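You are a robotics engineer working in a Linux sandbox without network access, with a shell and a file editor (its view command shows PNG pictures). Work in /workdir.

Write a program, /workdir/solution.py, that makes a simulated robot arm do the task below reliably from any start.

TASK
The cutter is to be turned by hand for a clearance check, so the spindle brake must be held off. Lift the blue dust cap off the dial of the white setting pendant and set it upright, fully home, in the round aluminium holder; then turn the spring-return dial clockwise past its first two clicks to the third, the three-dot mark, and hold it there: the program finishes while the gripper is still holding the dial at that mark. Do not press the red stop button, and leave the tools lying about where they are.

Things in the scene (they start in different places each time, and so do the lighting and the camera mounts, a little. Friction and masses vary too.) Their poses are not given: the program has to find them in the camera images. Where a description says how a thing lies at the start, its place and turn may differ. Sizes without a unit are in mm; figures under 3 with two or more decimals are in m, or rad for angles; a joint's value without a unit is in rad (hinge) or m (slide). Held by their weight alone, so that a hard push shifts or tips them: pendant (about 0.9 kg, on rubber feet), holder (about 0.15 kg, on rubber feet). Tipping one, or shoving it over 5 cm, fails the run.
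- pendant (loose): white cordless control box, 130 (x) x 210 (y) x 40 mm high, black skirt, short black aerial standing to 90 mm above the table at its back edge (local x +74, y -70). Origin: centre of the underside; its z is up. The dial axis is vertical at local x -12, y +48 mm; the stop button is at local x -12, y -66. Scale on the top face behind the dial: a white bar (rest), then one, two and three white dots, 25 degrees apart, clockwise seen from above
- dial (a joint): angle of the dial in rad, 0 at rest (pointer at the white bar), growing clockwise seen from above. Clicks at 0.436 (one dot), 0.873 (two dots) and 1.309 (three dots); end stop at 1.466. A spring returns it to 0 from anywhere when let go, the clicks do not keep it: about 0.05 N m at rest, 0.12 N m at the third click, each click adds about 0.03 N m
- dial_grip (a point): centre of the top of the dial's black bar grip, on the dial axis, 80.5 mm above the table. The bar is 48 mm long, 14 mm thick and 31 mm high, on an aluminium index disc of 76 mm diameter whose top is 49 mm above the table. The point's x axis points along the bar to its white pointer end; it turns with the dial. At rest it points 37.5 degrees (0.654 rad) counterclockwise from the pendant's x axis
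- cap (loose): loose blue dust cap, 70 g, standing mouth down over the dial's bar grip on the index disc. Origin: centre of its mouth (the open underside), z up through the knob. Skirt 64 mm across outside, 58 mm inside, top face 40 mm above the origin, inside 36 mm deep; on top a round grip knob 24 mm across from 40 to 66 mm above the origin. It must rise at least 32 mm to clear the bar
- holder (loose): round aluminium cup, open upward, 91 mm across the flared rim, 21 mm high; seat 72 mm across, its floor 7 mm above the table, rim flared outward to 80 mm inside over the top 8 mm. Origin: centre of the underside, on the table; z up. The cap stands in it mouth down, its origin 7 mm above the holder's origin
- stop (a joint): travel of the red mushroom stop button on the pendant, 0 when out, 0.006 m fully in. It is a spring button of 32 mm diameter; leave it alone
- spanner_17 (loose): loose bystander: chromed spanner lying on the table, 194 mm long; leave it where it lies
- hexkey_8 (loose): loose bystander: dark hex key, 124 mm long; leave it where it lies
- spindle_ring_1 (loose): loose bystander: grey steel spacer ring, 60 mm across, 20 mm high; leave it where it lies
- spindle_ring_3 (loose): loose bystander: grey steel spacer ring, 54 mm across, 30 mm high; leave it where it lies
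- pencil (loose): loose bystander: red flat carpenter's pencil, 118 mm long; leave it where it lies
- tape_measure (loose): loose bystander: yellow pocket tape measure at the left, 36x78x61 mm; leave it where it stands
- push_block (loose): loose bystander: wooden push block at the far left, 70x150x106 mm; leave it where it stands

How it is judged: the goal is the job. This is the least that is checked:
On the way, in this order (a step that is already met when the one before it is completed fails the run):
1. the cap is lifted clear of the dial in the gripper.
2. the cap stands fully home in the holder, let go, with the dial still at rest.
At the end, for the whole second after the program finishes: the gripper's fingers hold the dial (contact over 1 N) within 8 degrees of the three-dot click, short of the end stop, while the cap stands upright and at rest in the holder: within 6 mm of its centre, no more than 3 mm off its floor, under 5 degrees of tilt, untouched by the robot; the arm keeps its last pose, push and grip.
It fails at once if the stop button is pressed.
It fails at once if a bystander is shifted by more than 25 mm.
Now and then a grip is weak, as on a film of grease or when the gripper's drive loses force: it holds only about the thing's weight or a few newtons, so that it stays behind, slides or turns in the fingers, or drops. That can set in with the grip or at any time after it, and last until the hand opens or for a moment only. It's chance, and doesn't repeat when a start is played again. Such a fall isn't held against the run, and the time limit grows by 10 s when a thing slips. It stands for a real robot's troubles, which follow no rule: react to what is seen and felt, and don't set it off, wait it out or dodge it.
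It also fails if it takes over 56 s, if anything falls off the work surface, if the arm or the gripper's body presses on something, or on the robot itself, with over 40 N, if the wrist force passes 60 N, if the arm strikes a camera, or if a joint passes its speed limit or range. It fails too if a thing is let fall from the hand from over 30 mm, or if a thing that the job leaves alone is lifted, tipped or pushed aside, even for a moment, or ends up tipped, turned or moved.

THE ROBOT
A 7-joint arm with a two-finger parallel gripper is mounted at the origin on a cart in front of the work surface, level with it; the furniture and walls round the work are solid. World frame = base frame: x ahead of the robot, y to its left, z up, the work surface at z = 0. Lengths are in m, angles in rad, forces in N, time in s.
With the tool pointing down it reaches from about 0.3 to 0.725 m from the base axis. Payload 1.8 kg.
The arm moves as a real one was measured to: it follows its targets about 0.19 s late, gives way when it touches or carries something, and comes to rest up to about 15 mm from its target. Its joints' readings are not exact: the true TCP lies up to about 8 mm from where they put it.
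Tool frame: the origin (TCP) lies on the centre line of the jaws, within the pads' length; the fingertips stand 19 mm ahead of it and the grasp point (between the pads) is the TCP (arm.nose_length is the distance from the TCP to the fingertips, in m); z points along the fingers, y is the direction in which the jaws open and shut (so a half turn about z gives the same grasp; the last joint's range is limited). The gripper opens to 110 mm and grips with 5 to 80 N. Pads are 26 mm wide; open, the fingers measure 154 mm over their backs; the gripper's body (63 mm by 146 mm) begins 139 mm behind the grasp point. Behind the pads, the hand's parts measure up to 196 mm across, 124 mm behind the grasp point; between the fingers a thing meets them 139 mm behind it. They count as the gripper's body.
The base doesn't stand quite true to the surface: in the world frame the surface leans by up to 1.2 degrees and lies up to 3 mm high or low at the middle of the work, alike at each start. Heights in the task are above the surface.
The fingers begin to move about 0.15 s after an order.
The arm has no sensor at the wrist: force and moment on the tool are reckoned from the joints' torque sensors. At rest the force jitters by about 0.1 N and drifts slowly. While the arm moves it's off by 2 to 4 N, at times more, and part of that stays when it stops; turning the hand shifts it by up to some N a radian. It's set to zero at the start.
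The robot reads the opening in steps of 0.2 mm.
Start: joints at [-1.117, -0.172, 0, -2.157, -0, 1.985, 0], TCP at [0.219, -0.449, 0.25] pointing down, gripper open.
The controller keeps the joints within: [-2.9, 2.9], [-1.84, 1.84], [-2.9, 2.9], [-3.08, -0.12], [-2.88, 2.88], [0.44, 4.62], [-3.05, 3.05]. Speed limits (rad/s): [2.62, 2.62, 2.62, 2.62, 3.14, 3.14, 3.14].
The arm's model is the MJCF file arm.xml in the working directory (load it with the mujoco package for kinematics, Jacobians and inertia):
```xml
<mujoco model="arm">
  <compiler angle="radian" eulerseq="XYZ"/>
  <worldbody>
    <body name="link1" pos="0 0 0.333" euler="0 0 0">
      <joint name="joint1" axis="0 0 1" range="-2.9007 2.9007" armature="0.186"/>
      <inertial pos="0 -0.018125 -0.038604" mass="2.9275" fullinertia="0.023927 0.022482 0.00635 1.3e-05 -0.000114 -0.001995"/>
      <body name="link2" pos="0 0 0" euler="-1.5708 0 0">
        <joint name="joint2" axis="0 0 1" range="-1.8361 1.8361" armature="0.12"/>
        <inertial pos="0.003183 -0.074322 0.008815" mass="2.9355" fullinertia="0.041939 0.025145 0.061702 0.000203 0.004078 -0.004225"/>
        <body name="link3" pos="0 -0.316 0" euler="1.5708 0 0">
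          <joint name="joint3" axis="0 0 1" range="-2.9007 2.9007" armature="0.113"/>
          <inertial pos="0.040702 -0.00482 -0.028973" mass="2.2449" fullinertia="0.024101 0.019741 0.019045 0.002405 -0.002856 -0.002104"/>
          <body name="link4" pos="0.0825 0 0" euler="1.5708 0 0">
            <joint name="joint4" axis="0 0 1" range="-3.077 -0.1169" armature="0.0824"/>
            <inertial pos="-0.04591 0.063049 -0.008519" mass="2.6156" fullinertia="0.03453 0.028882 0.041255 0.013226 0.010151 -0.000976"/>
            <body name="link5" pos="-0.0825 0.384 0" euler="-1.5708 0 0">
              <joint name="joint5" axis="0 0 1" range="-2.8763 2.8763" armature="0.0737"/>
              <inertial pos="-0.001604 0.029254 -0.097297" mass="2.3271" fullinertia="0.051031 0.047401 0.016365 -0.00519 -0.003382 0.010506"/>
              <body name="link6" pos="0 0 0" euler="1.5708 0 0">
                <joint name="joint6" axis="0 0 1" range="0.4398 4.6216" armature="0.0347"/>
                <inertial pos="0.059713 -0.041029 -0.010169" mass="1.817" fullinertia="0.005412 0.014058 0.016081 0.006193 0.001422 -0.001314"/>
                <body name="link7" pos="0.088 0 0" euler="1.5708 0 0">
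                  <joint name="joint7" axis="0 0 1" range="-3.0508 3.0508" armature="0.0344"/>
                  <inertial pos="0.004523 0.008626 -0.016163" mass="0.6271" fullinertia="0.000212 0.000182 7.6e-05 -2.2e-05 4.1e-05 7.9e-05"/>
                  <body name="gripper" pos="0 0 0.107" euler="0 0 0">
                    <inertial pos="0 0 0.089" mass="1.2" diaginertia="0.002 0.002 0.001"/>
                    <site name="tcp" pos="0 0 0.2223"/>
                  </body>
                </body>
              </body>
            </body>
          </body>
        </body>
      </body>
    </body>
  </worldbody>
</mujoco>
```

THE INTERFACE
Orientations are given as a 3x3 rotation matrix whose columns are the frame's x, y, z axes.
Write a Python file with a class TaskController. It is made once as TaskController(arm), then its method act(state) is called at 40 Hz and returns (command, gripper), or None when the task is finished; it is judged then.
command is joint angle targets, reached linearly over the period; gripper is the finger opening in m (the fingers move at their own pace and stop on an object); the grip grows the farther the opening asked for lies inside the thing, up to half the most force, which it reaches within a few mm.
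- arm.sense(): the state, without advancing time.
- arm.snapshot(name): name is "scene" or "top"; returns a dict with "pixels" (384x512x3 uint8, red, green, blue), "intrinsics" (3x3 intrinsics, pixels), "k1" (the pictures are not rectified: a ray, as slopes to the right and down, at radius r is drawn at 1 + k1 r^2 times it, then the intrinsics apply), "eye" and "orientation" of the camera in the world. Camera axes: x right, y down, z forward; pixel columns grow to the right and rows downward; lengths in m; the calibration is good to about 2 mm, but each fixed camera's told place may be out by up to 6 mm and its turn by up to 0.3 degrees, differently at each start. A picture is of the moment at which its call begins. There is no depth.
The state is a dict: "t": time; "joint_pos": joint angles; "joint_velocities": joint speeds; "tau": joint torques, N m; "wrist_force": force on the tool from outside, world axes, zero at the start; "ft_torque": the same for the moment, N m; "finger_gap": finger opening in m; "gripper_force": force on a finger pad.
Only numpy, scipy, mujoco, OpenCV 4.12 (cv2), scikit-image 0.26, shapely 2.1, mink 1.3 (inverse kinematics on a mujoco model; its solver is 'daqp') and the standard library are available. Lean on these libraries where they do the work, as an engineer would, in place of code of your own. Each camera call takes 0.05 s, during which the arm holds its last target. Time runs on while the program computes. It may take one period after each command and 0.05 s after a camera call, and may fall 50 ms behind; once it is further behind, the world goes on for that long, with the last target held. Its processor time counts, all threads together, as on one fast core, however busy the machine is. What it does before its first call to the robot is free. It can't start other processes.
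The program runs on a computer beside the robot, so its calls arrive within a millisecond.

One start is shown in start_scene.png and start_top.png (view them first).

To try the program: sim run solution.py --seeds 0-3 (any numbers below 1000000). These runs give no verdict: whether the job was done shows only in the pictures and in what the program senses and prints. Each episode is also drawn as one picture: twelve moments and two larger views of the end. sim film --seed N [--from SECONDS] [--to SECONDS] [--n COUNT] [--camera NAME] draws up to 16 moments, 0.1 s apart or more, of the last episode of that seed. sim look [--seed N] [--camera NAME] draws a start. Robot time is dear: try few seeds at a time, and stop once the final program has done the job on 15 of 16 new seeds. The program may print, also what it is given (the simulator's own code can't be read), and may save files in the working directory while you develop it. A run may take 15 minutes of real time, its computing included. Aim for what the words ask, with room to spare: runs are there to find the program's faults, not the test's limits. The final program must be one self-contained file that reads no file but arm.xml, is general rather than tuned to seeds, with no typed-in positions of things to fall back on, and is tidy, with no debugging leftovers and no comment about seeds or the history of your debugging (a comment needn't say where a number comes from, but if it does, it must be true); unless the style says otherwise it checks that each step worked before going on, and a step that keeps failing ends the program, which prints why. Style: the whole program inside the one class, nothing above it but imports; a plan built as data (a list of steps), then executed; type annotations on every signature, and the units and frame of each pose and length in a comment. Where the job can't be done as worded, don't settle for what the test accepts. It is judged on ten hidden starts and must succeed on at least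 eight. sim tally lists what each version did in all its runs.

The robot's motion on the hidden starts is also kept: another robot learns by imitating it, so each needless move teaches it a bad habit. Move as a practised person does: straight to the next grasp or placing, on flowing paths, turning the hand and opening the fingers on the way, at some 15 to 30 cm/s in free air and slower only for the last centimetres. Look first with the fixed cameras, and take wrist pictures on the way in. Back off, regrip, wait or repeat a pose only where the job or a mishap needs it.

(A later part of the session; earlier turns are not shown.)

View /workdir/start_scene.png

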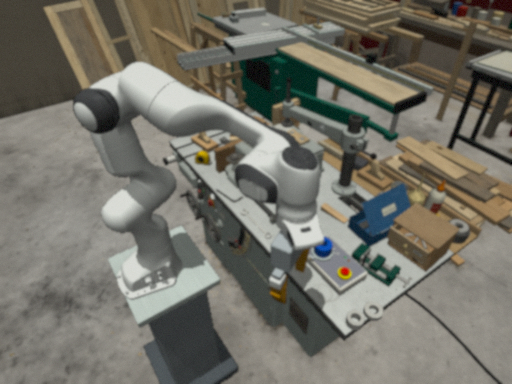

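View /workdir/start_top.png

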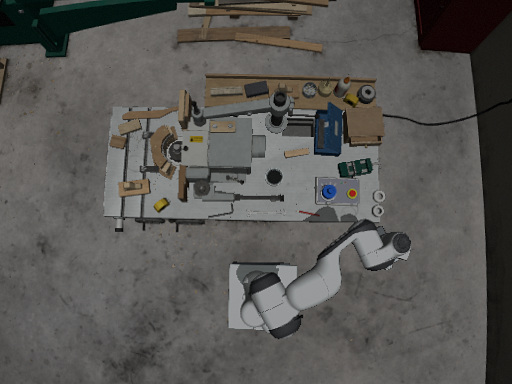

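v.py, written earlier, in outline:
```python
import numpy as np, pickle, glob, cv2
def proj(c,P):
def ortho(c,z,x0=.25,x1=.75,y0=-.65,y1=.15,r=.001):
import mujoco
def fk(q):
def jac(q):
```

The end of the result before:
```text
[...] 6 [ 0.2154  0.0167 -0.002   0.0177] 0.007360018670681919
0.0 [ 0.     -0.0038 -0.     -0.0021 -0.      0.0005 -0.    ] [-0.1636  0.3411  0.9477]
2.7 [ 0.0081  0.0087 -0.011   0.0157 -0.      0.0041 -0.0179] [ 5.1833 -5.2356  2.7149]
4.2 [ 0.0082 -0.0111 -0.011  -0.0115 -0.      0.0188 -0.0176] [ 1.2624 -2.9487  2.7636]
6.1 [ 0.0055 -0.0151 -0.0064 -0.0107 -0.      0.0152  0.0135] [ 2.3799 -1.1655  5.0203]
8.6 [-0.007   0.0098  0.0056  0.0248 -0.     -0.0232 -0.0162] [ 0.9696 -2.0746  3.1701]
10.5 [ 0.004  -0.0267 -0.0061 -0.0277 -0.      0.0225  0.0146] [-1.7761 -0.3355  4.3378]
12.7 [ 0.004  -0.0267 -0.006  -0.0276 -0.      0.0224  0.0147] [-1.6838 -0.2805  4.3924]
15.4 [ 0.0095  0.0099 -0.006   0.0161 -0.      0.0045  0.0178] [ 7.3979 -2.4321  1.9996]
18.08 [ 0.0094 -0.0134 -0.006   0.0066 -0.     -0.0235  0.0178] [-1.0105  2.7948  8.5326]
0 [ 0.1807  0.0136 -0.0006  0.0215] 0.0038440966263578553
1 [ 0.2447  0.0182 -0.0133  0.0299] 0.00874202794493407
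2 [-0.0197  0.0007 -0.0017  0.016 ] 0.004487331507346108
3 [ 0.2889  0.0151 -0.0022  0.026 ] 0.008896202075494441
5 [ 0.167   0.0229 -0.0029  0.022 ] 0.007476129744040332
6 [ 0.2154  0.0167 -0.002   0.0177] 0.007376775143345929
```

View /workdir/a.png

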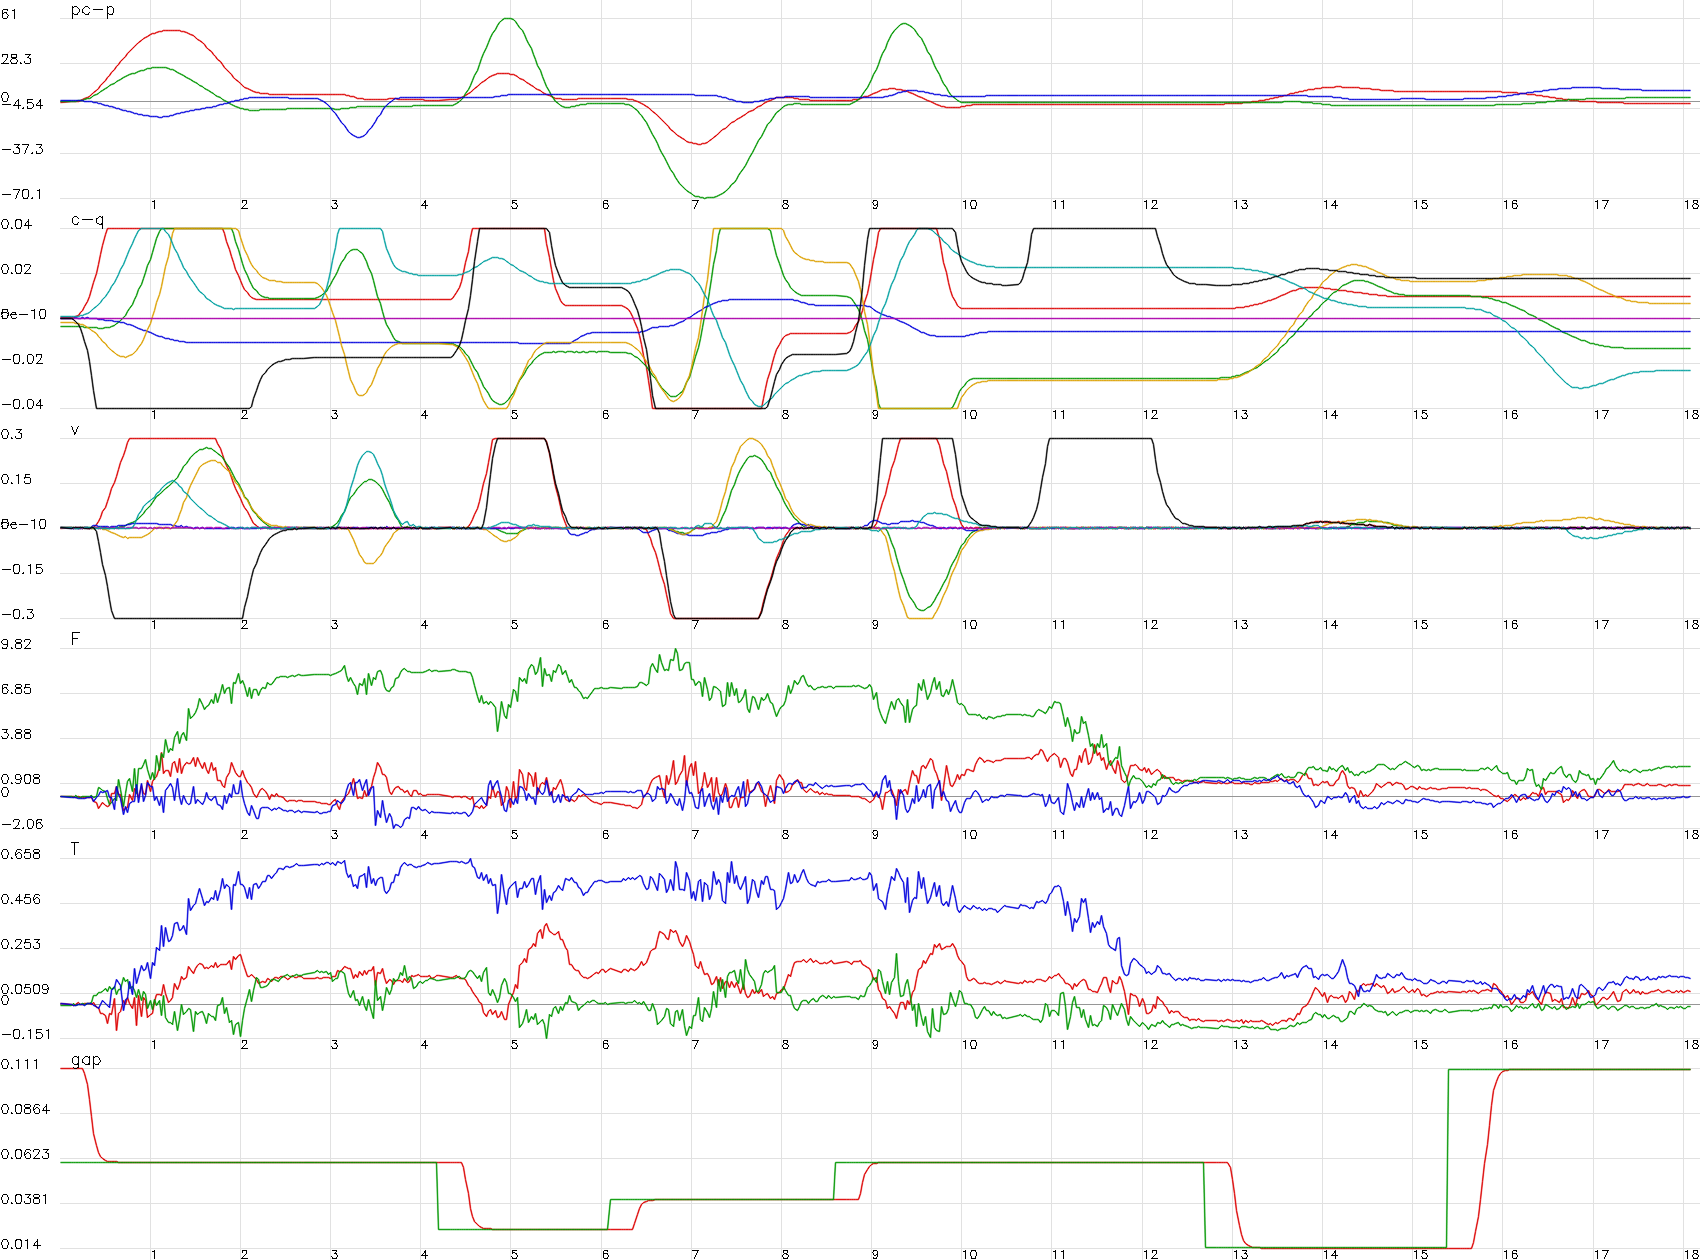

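```bash
cd /workdir; cat > ident.py <<'E'
from v import *
from scipy.optimize import least_squares
np.set_printoptions(precision=4,suppress=True,linewidth=160)
class Sim:
    def __init__(s,w,q0):
        s.m=mujoco.MjModel.from_xml_path('arm.xml'); s.m.opt.gravity[:]=0; s.m.opt.timestep=.005
        s.m.dof_frictionloss[:]=np.abs(w[:7]); s.m.dof_solimp[:,:2]=.999; s.m.dof_solref[:,0]=.01
        s.d=mujoco.MjData(s.m); s.d.qpos[:]=q0; s.w=w; s.J=np.zeros((6,7)); s.F=np.zeros(6)
        s.Kq=np.array([40,30,50,25,35,25,10.])*w[7]; s.Dq=np.array([4,6,5,5,3,2,1.])*w[8]
        s.Kx=np.repeat([w[9]*400,w[10]*15],3); s.Dx=np.repeat([w[11]*37,w[12]*2],3)
        s.T=[-1,0.]; s.C=[q0,q0]; s.lp=np.array(q0); s.delay=w[13]
        s.m.dof_damping[:]=s.Dq
    def step(s,c):
        s.T.append(s.T[-1]+.025); s.C.append(np.array(c))
        for i in range(5):
            tt=s.d.time+.005-s.delay; k=min(max(int(np.floor(tt/.025))+1,0),len(s.C)-2); u=np.clip((tt-s.T[k])/.025,0,1)
            c=s.C[k]*(1-u)+s.C[k+1]*u
            mujoco.mj_step1(s.m,s.d); J=s.J; mujoco.mj_jacSite(s.m,s.d,J[:3],J[3:],0)
            Jf=J.copy(); z=s.d.site_xmat[0].reshape(3,3)[:,2]*(-s.w[14]); Jf[:3]+=np.cross(J[3:].T,z).T
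            e=c-s.d.qpos
            s.d.qfrc_applied[:]=s.Kq*e+Jf.T@(s.Kx*(Jf@e)-s.Dx*(Jf@s.d.qvel))+J[2]*s.w[15]+J.T@s.F
            mujoco.mj_step2(s.m,s.d)
if __name__=='__main__':
    L,P=pickle.load(open(sorted(glob.glob('d/m*.pk'))[0],'rb'))
    A={k:np.array([l[k] for l in L]) for k in L[0]}; t=A['t']; q=A['joint_pos']; c=A['cmd']
    def res(w):
        S=Sim(w,q[0]); o=[]
        for i in range(len(t)-1):
            n=int(round((t[i+1]-t[i])/.025))
            for _ in range(n-1): S.step(S.C[-1])
            S.step(c[i]); o.append(S.d.qpos-q[i+1])
        return np.array(o).ravel()
    w0=np.array([.8,1,.6,1,.6,.4,.4,1,1,1,1,1,1,.04,.22,-2.])
    r=least_squares(lambda w:np.r_[res(w),(w-w0)*1e-3],w0,diff_step=1e-2,max_nfev=20,x_scale=np.abs(w0)); print(r.x,res(r.x).reshape(-1,7).std(0)); np.save('w.npy',r.x)
    G=[]
    for x in q:
        Dd.qpos[:]=x; Dd.qvel[:]=0; mujoco.mj_forward(M,Dd); G.append(Dd.qfrc_bias.copy())
    e=A['tau']-G
    plot(t[1:],[('res',res(r.x).reshape(-1,7)),('tau-g',e[1:,:4]),('tau-g',e[1:,4:]),('q7',q[1:,6]),('F',A['wrist_force'][1:])])
E
time python ident.py
```

View /workdir/a.png

```text
[ 0.9887  1.0724  0.5226  0.7518  0.8093  0.9202  0.391   1.193   1.4362  0.9769  0.8671  0.8848  0.8514  0.076   0.0909 -2.2984] [0.0012 0.0011 0.0009 0.002  0.0003 0.0031 0.0007]

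real	0m44.662s
user	0m50.396s
sys	0m0.116s
```

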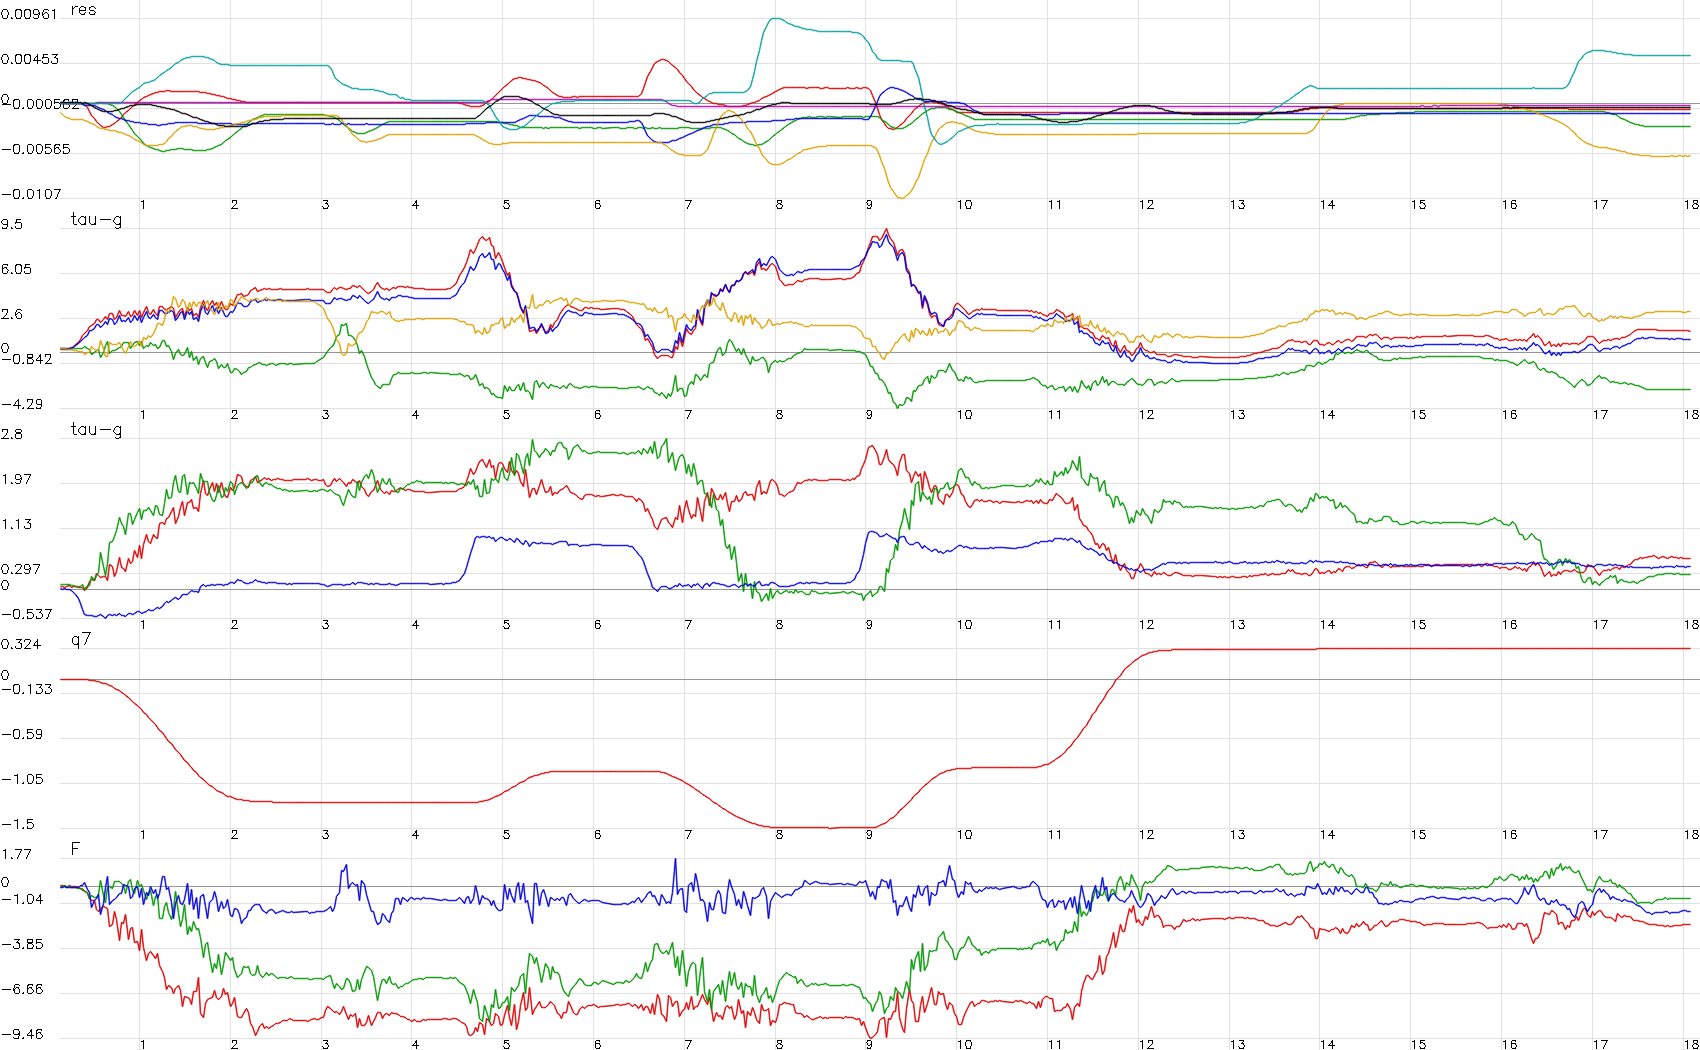

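```bash
cd /workdir; cat > vis.py <<'E'
from v import *
from scipy.optimize import least_squares
from scipy.special import ndtr
np.set_printoptions(precision=2,suppress=True,linewidth=170)
an=np.arange(32)*np.pi/16; CIR=np.c_[np.cos(an),np.sin(an)]
def cyl(r,a,b): return np.vstack([np.c_[CIR*r,np.full(32,z)] for z in (a,b)])
def sdf(c,parts,uv):
    d=uv@CIR.T
    return np.min([(d-(proj(c,p)@CIR.T).max(0)).max(1) for p in parts],0)
def edge(c,parts,ch,m=5,k=5):
    uv=np.vstack([proj(c,p) for p in parts]); a=np.floor(uv.min(0)).astype(int)-m; b=np.ceil(uv.max(0)).astype(int)+m+1
    px=c['pixels'][a[1]:b[1],a[0]:b[0]].astype(np.float32); v=px@np.float32(ch)
    K=cv2.getStructuringElement(cv2.MORPH_ELLIPSE,(k,k)); lo=cv2.erode(v,K); hi=cv2.dilate(v,K)
    g=np.mgrid[a[1]:b[1],a[0]:b[0]][::-1].reshape(2,-1).T
    return g,((v-lo)/(hi-lo+1e-3)).ravel(),np.clip((hi-lo-8)/25,0,1).ravel()
def fit(c,f,x0,ch,s=.6,k=5):
    for _ in range(2):
        g,al,w=edge(c,f(x0),ch,k=k)
        r=least_squares(lambda x:w*(ndtr(-sdf(c,f(x),g)/s)-al),x0,x_scale=.001,loss='soft_l1',f_scale=.3); x0=r.x
    return x0
def back(c,uv,z):
    K=np.array(c['intrinsics']); s=cv2.undistortPoints(np.float64([[uv]]),K,np.array([c['k1'],0,0,0]))[0,0]
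    d=np.array(c['orientation'])@np.r_[s,1]; return c['eye']+d*(z-c['eye'][2])/d[2]
def blob(m):
    n,l,s,ce=cv2.connectedComponentsWithStats(m.astype(np.uint8)); return ce[1+s[1:,4].argmax()]
CAP=[cyl(.032,0,.04),cyl(.012,.04,.066)]
def things(c):
    p=c['pixels'].astype(float); R,G,B=p.transpose(2,0,1); roi=np.zeros(R.shape,bool); roi[160:215,255:372]=1
    x=back(c,blob((B-G>.42*B)&(B>50)&roi),.085)
    cap=fit(c,lambda x:[q*[x[2]/.032,x[2]/.032,1]+[x[0],x[1],.049] for q in CAP],np.r_[x[:2],.032],[0,-1,1])
    x=back(c,blob((G-B>60)&roi),.045)
    st=fit(c,lambda x:[cyl(x[2],.04,.045)+[x[0],x[1],0]],np.r_[x[:2],.024],[1,0,-1])
    red=fit(c,lambda x:[cyl(x[2],.055,.06)+[x[0],x[1],0]],np.r_[x[:2],.016],[1,-1,0])
    x=back(c,blob(cv2.erode((p.max(2)<55).astype(np.uint8),np.ones((7,7)))&roi),.01)
    h=fit(c,lambda x:[cyl(x[2],.01,.01)+[x[0],x[1],0]],np.r_[x[:2],.036],[-.33]*3)
    return cap,st,red,h
def cover(c,q,H=.41):
    p,R=fk(q); f=lambda x:[cyl(x[2],-H,-H)@R.T+p+[x[0],x[1],0]]
    return fit(c,f,fit(c,f,np.r_[0,0,.034],[-.33]*3),[-.33]*3)
if __name__=='__main__':
  for f in sorted(glob.glob('d/p*.pk')):
    d=pickle.load(open(f,'rb')); c=d['top'][0]; cap,st,red,h=things(c)
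    print(cap*1e3,st*1e3,(red-st)*1e3,h*1e3,'d %.1f'%(1e3*np.hypot(*(cap-st)[:2])),cover(c,d['st']['joint_pos'])*1e3)
  for f in sorted(glob.glob('d/m*.pk')):
    L,P=pickle.load(open(f,'rb'))
    for d in P: print(fk(d['st']['joint_pos'])[0],cover(d['top'],d['st']['joint_pos'])*1e3)
  im=[]
  for d in P[1:5]+P[6:8]:
    p,R=fk(d['st']['joint_pos']); row=[]
    for n,c0,w in (('top',p-R[:,2]*.41,20),('scene',p-R[:,2]*.39,20),('scene',p-R[:,2]*.05,30)):
        c=d[n]; u=np.round(proj(c,c0)).astype(int); s=600/(2*w)
        a=cv2.resize(c['pixels'][u[1]-w:u[1]+w,u[0]-w:u[0]+w],(600,600),interpolation=cv2.INTER_CUBIC)
        g=d['st']['finger_gap']/2
        pts=np.vstack([cyl(.034,-.41,-.41)]+[[[x,y*(g+t),z] for x in (-.013,.013) for y in (-1,1) for t,z in ((0,.019),(0,-.1),(.022,-.05))]])
        for v in (proj(c,pts@R.T+p)-u+w+.5)*s: cv2.circle(a,tuple(v.astype(int)),3,(0,255,0),-1)
        row.append(a)
    im.append(np.hstack(row))
  cv2.imwrite('a.png',np.vstack(im[1:4])[...,::-1])
E
python vis.py
```

View /workdir/a.png

```text
[ 528.61 -179.53   30.28] [ 530.18 -292.34   23.4 ] [-0.29  0.53 -8.66] [601.03  -5.5   36.5 ] d 112.8 [-5.51 13.02 32.42]
[540.07 -95.63  30.12] [ 522.58 -208.35   23.37] [ 0.    0.31 -8.06] [ 473.81 -440.18   36.84] d 114.1 [-0.35 -3.14 32.82]
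[ 554.89 -106.31   30.08] [ 513.12 -212.71   23.23] [-0.62  0.88 -7.82] [ 429.21 -433.17   35.67] d 114.3 [ 4.02  5.3  32.61]
[ 509.65 -194.85   30.4 ] [ 463.94 -299.35   23.6 ] [-0.4   0.55 -8.61] [ 432.53 -421.86   35.23] d 114.1 [ 0.36  4.17 32.62]
[ 504.99 -195.08   29.6 ] [ 471.75 -303.37   22.92] [-0.19  0.79 -8.51] [560.58 -23.19  36.41] d 113.3 [-4.1   5.29 32.47]
[ 492.47 -299.09   29.55] [ 449.84 -403.59   23.16] [-0.42  0.89 -9.04] [ 554.26 -151.46   35.86] d 112.9 [-9.51  7.76 32.28]
[562.36 -90.49  29.69] [ 534.08 -201.22   23.31] [-0.7   0.15 -8.52] [ 438.14 -389.27   35.68] d 114.3 [ 1.22 -0.42 33.04]
[ 545.61 -134.67   29.89] [ 510.01 -242.99   23.28] [-0.33  0.48 -8.62] [ 502.66 -392.61   36.14] d 114.0 [ 3.33  4.46 32.79]
[ 0.22 -0.45  0.25] [ 0.36  4.17 32.62]
[ 0.47 -0.29  0.2 ] [ 2.78 -1.24 35.87]
[ 0.48 -0.3   0.15] [ 2.16 -2.   35.92]
[ 0.55 -0.12  0.14] [-0.76  0.37 33.26]
[ 0.42 -0.45  0.15] [-0.68  3.64 32.46]
[ 0.46 -0.3   0.15] [-0.78  1.6  32.9 ]
[ 0.46 -0.3   0.15] [ 9.74 -0.75 41.94]
[ 0.47 -0.3   0.15] [ 6.37 -3.32 39.41]
[ 0.48 -0.3   0.16] [ 1.59 -2.44 35.59]
[ 0.22 -0.45  0.25] [-5.51 13.02 32.42]
[ 0.47 -0.29  0.2 ] [ 4.66 -0.04 35.52]
[ 0.48 -0.3   0.15] [-5.73  8.42 35.34]
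[ 0.55 -0.12  0.14] [-8.9   9.31 32.94]
[ 0.42 -0.45  0.15] [-7.76 13.18 32.4 ]
[ 0.46 -0.3   0.15] [-7.86 11.59 32.61]
[ 0.46 -0.3   0.15] [ 9.61 15.07 49.32]
[ 0.47 -0.3   0.15] [ 6.15 10.97 46.49]
[ 0.48 -0.3   0.16] [-3.91  5.86 37.1 ]
```

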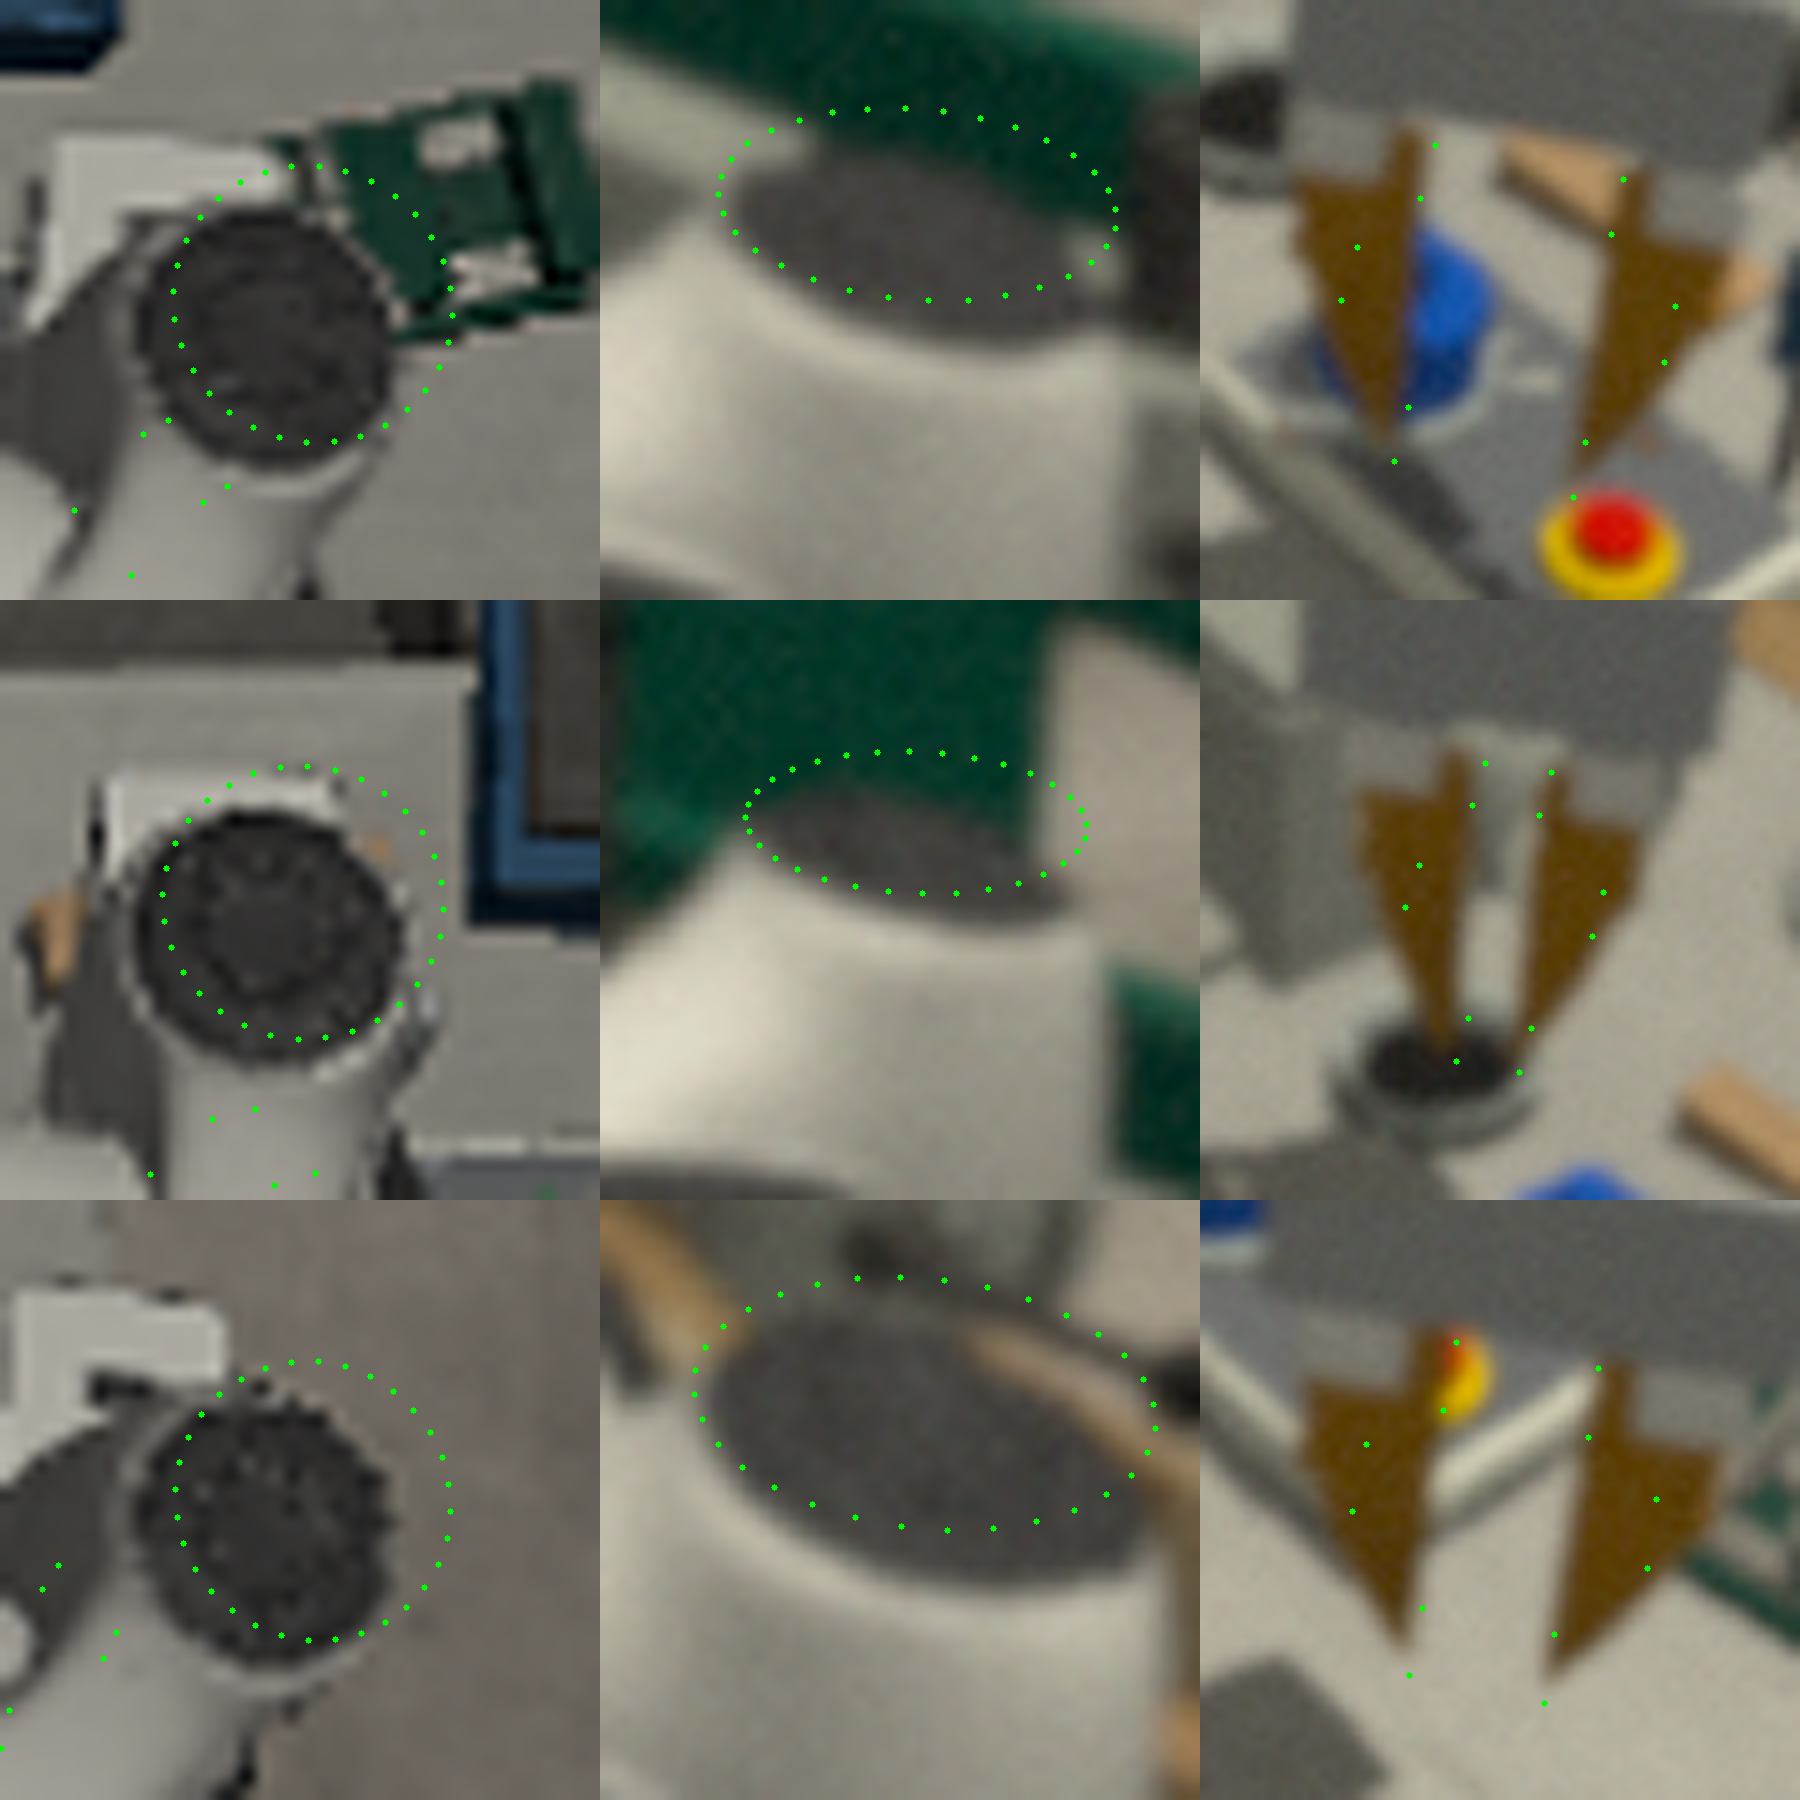

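```bash
cd /workdir; python - <<'E'
s=open('ident.py').read()
s=s.replace("*w[7]; s.Dq=np.array([4,6,5,5,3,2,1.])*w[8]","*w[7]; s.Dq=np.abs(w[16:23])")
s=s.replace("+J.T@s.F","+J.T@s.F+s.w[23:30]-1")
s=s.replace("w0=np.array([.8,1,.6,1,.6,.4,.4,1,1,1,1,1,1,.04,.22,-2.])","w0=np.r_[np.load('w.npy')[:16],np.array([4,6,5,5,3,2,1.])*1.43,np.ones(7)]")
s=s.replace("(w-w0)*1e-3","(w-w0)/np.abs(w0)*4e-3").replace("max_nfev=20","max_nfev=15")
open('ident.py','w').write(s)
E
OMP_NUM_THREADS=1 python ident.py
cat > vis2.py <<'E'
from vis import *
def lay(c,f,x0,ch,s=.6,ign=None):
    for _ in range(2):
        uv=np.vstack([proj(c,p) for p in f(x0)]); a=np.floor(uv.min(0)).astype(int)-3; b=np.ceil(uv.max(0)).astype(int)+4
        px=c['pixels'][a[1]:b[1],a[0]:b[0]].astype(np.float32); v=(px@np.float32(ch)).ravel()
        g=np.mgrid[a[1]:b[1],a[0]:b[0]][::-1].reshape(2,-1).T
        def res(x):
            A=np.array([ndtr(-sdf(c,[p],g)/(s or x[-1]*100)) for p in f(x)]); A[0]=np.maximum(A[0],A[2%len(A)]); A=np.vstack([A,np.ones(len(g))]).T
            return (A@np.linalg.lstsq(A,v,rcond=None)[0]-v)/v.std()
        r=least_squares(res,x0,x_scale=.001); x0=r.x
    return np.r_[x0,r.fun.std()/10]
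CL=[cyl(.032,0,.04),cyl(.032,.04,.04),cyl(.012,.04,.066),cyl(.012,.066,.066)]
for f in sorted(glob.glob('d/p*.pk')):
    d=pickle.load(open(f,'rb')); c=d['top'][0]; cap,st,red,h=things(c)
    x=lay(c,lambda x:[q*[x[2]/.032,x[2]/.032,1]+[x[0],x[1],.049] for q in CL],np.r_[cap[:2],.032,.006],[0,-1,1],0)
    print(x*1e3,(x[:2]-cap[:2])*1e3,np.hypot(*(x[:2]-st[:2]))*1e3,cover(c,d['st']['joint_pos'],.397)*1e3)
    c=d['scene'][0]
for f in sorted(glob.glob('d/m*.pk')):
    L,P=pickle.load(open(f,'rb')); cap,st,red,h=things(P[0]['top'])
    for d in P[3:5]:
        print('s',(lay(d['scene'],lambda x:[q*[x[2]/.032,x[2]/.032,1]+[x[0],x[1],.049] for q in CL],np.r_[cap[:2],.032,.01],[0,-1,1],0)-np.r_[cap[:2],0,0,0])*1e3)
    for d in [P[0]]+P[3:6]: print(cover(d['top'],d['st']['joint_pos'],.397)*1e3)
E
python vis2.py
```

```text
[ 0.7016  1.0931  0.6     0.8487  0.8093  0.6006  0.3958  0.9914  1.4362  1.0232  0.9984  0.9824  0.9712  0.0727  0.2258 -0.7456  5.5839  7.3561 11.2162
  6.1046  4.2904  2.4578  1.2752  1.0788  1.8827  1.2158  0.6974  0.9852  0.8774  1.0048] [0.0002 0.0003 0.0002 0.0003 0.     0.0003 0.0002]
[ 526.73 -178.36   31.5     3.57   16.44] [-1.88  1.17] 114.0326373132049 [-5.1  9.  32.7]
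[537.24 -94.9   31.71   3.28  12.98] [-2.84  0.73] 114.38997405381545 [ 0.08 -7.16 33.1 ]
[ 552.18 -105.76   31.92    3.18   19.97] [-2.71  0.55] 113.85819805549123 [ 4.61  1.37 32.89]
[ 507.43 -193.61   31.85    3.19   15.63] [-2.21  1.25] 114.34397167967859 [ 0.82  0.   32.9 ]
[ 502.71 -193.52   31.55    3.6    15.2 ] [-2.28  1.56] 114.12999202516288 [-3.49  1.3  32.75]
[ 490.47 -297.12   31.34    4.3    13.51] [-2.    1.97] 113.95738197777924 [-9.16  3.71 32.56]
[559.4  -89.89  31.54   3.57  13.87] [-2.97  0.6 ] 114.17600061453247 [ 1.81 -4.3  33.33]
[ 542.96 -133.5    31.76    3.61   10.31] [-2.65  1.18] 114.3429464137682 [ 3.81  0.29 33.07]
s [-5.47  0.28 30.42 11.49 17.53]
s [-4.52  0.57 30.89 11.99 11.73]
[ 0.82  0.   32.9 ]
[ 2.63 -0.92 33.53]
[ 1.28 -0.11 32.73]
[ 1.88 -1.27 33.17]
s [  5.46 -10.33  30.21  11.47  15.2 ]
s [ 3.66 -8.32 27.15 12.96 20.01]
[-5.1  9.  32.7]
[-5.57  8.18 33.21]
[-5.86  9.58 32.66]
[-5.25  8.89 32.88]
```

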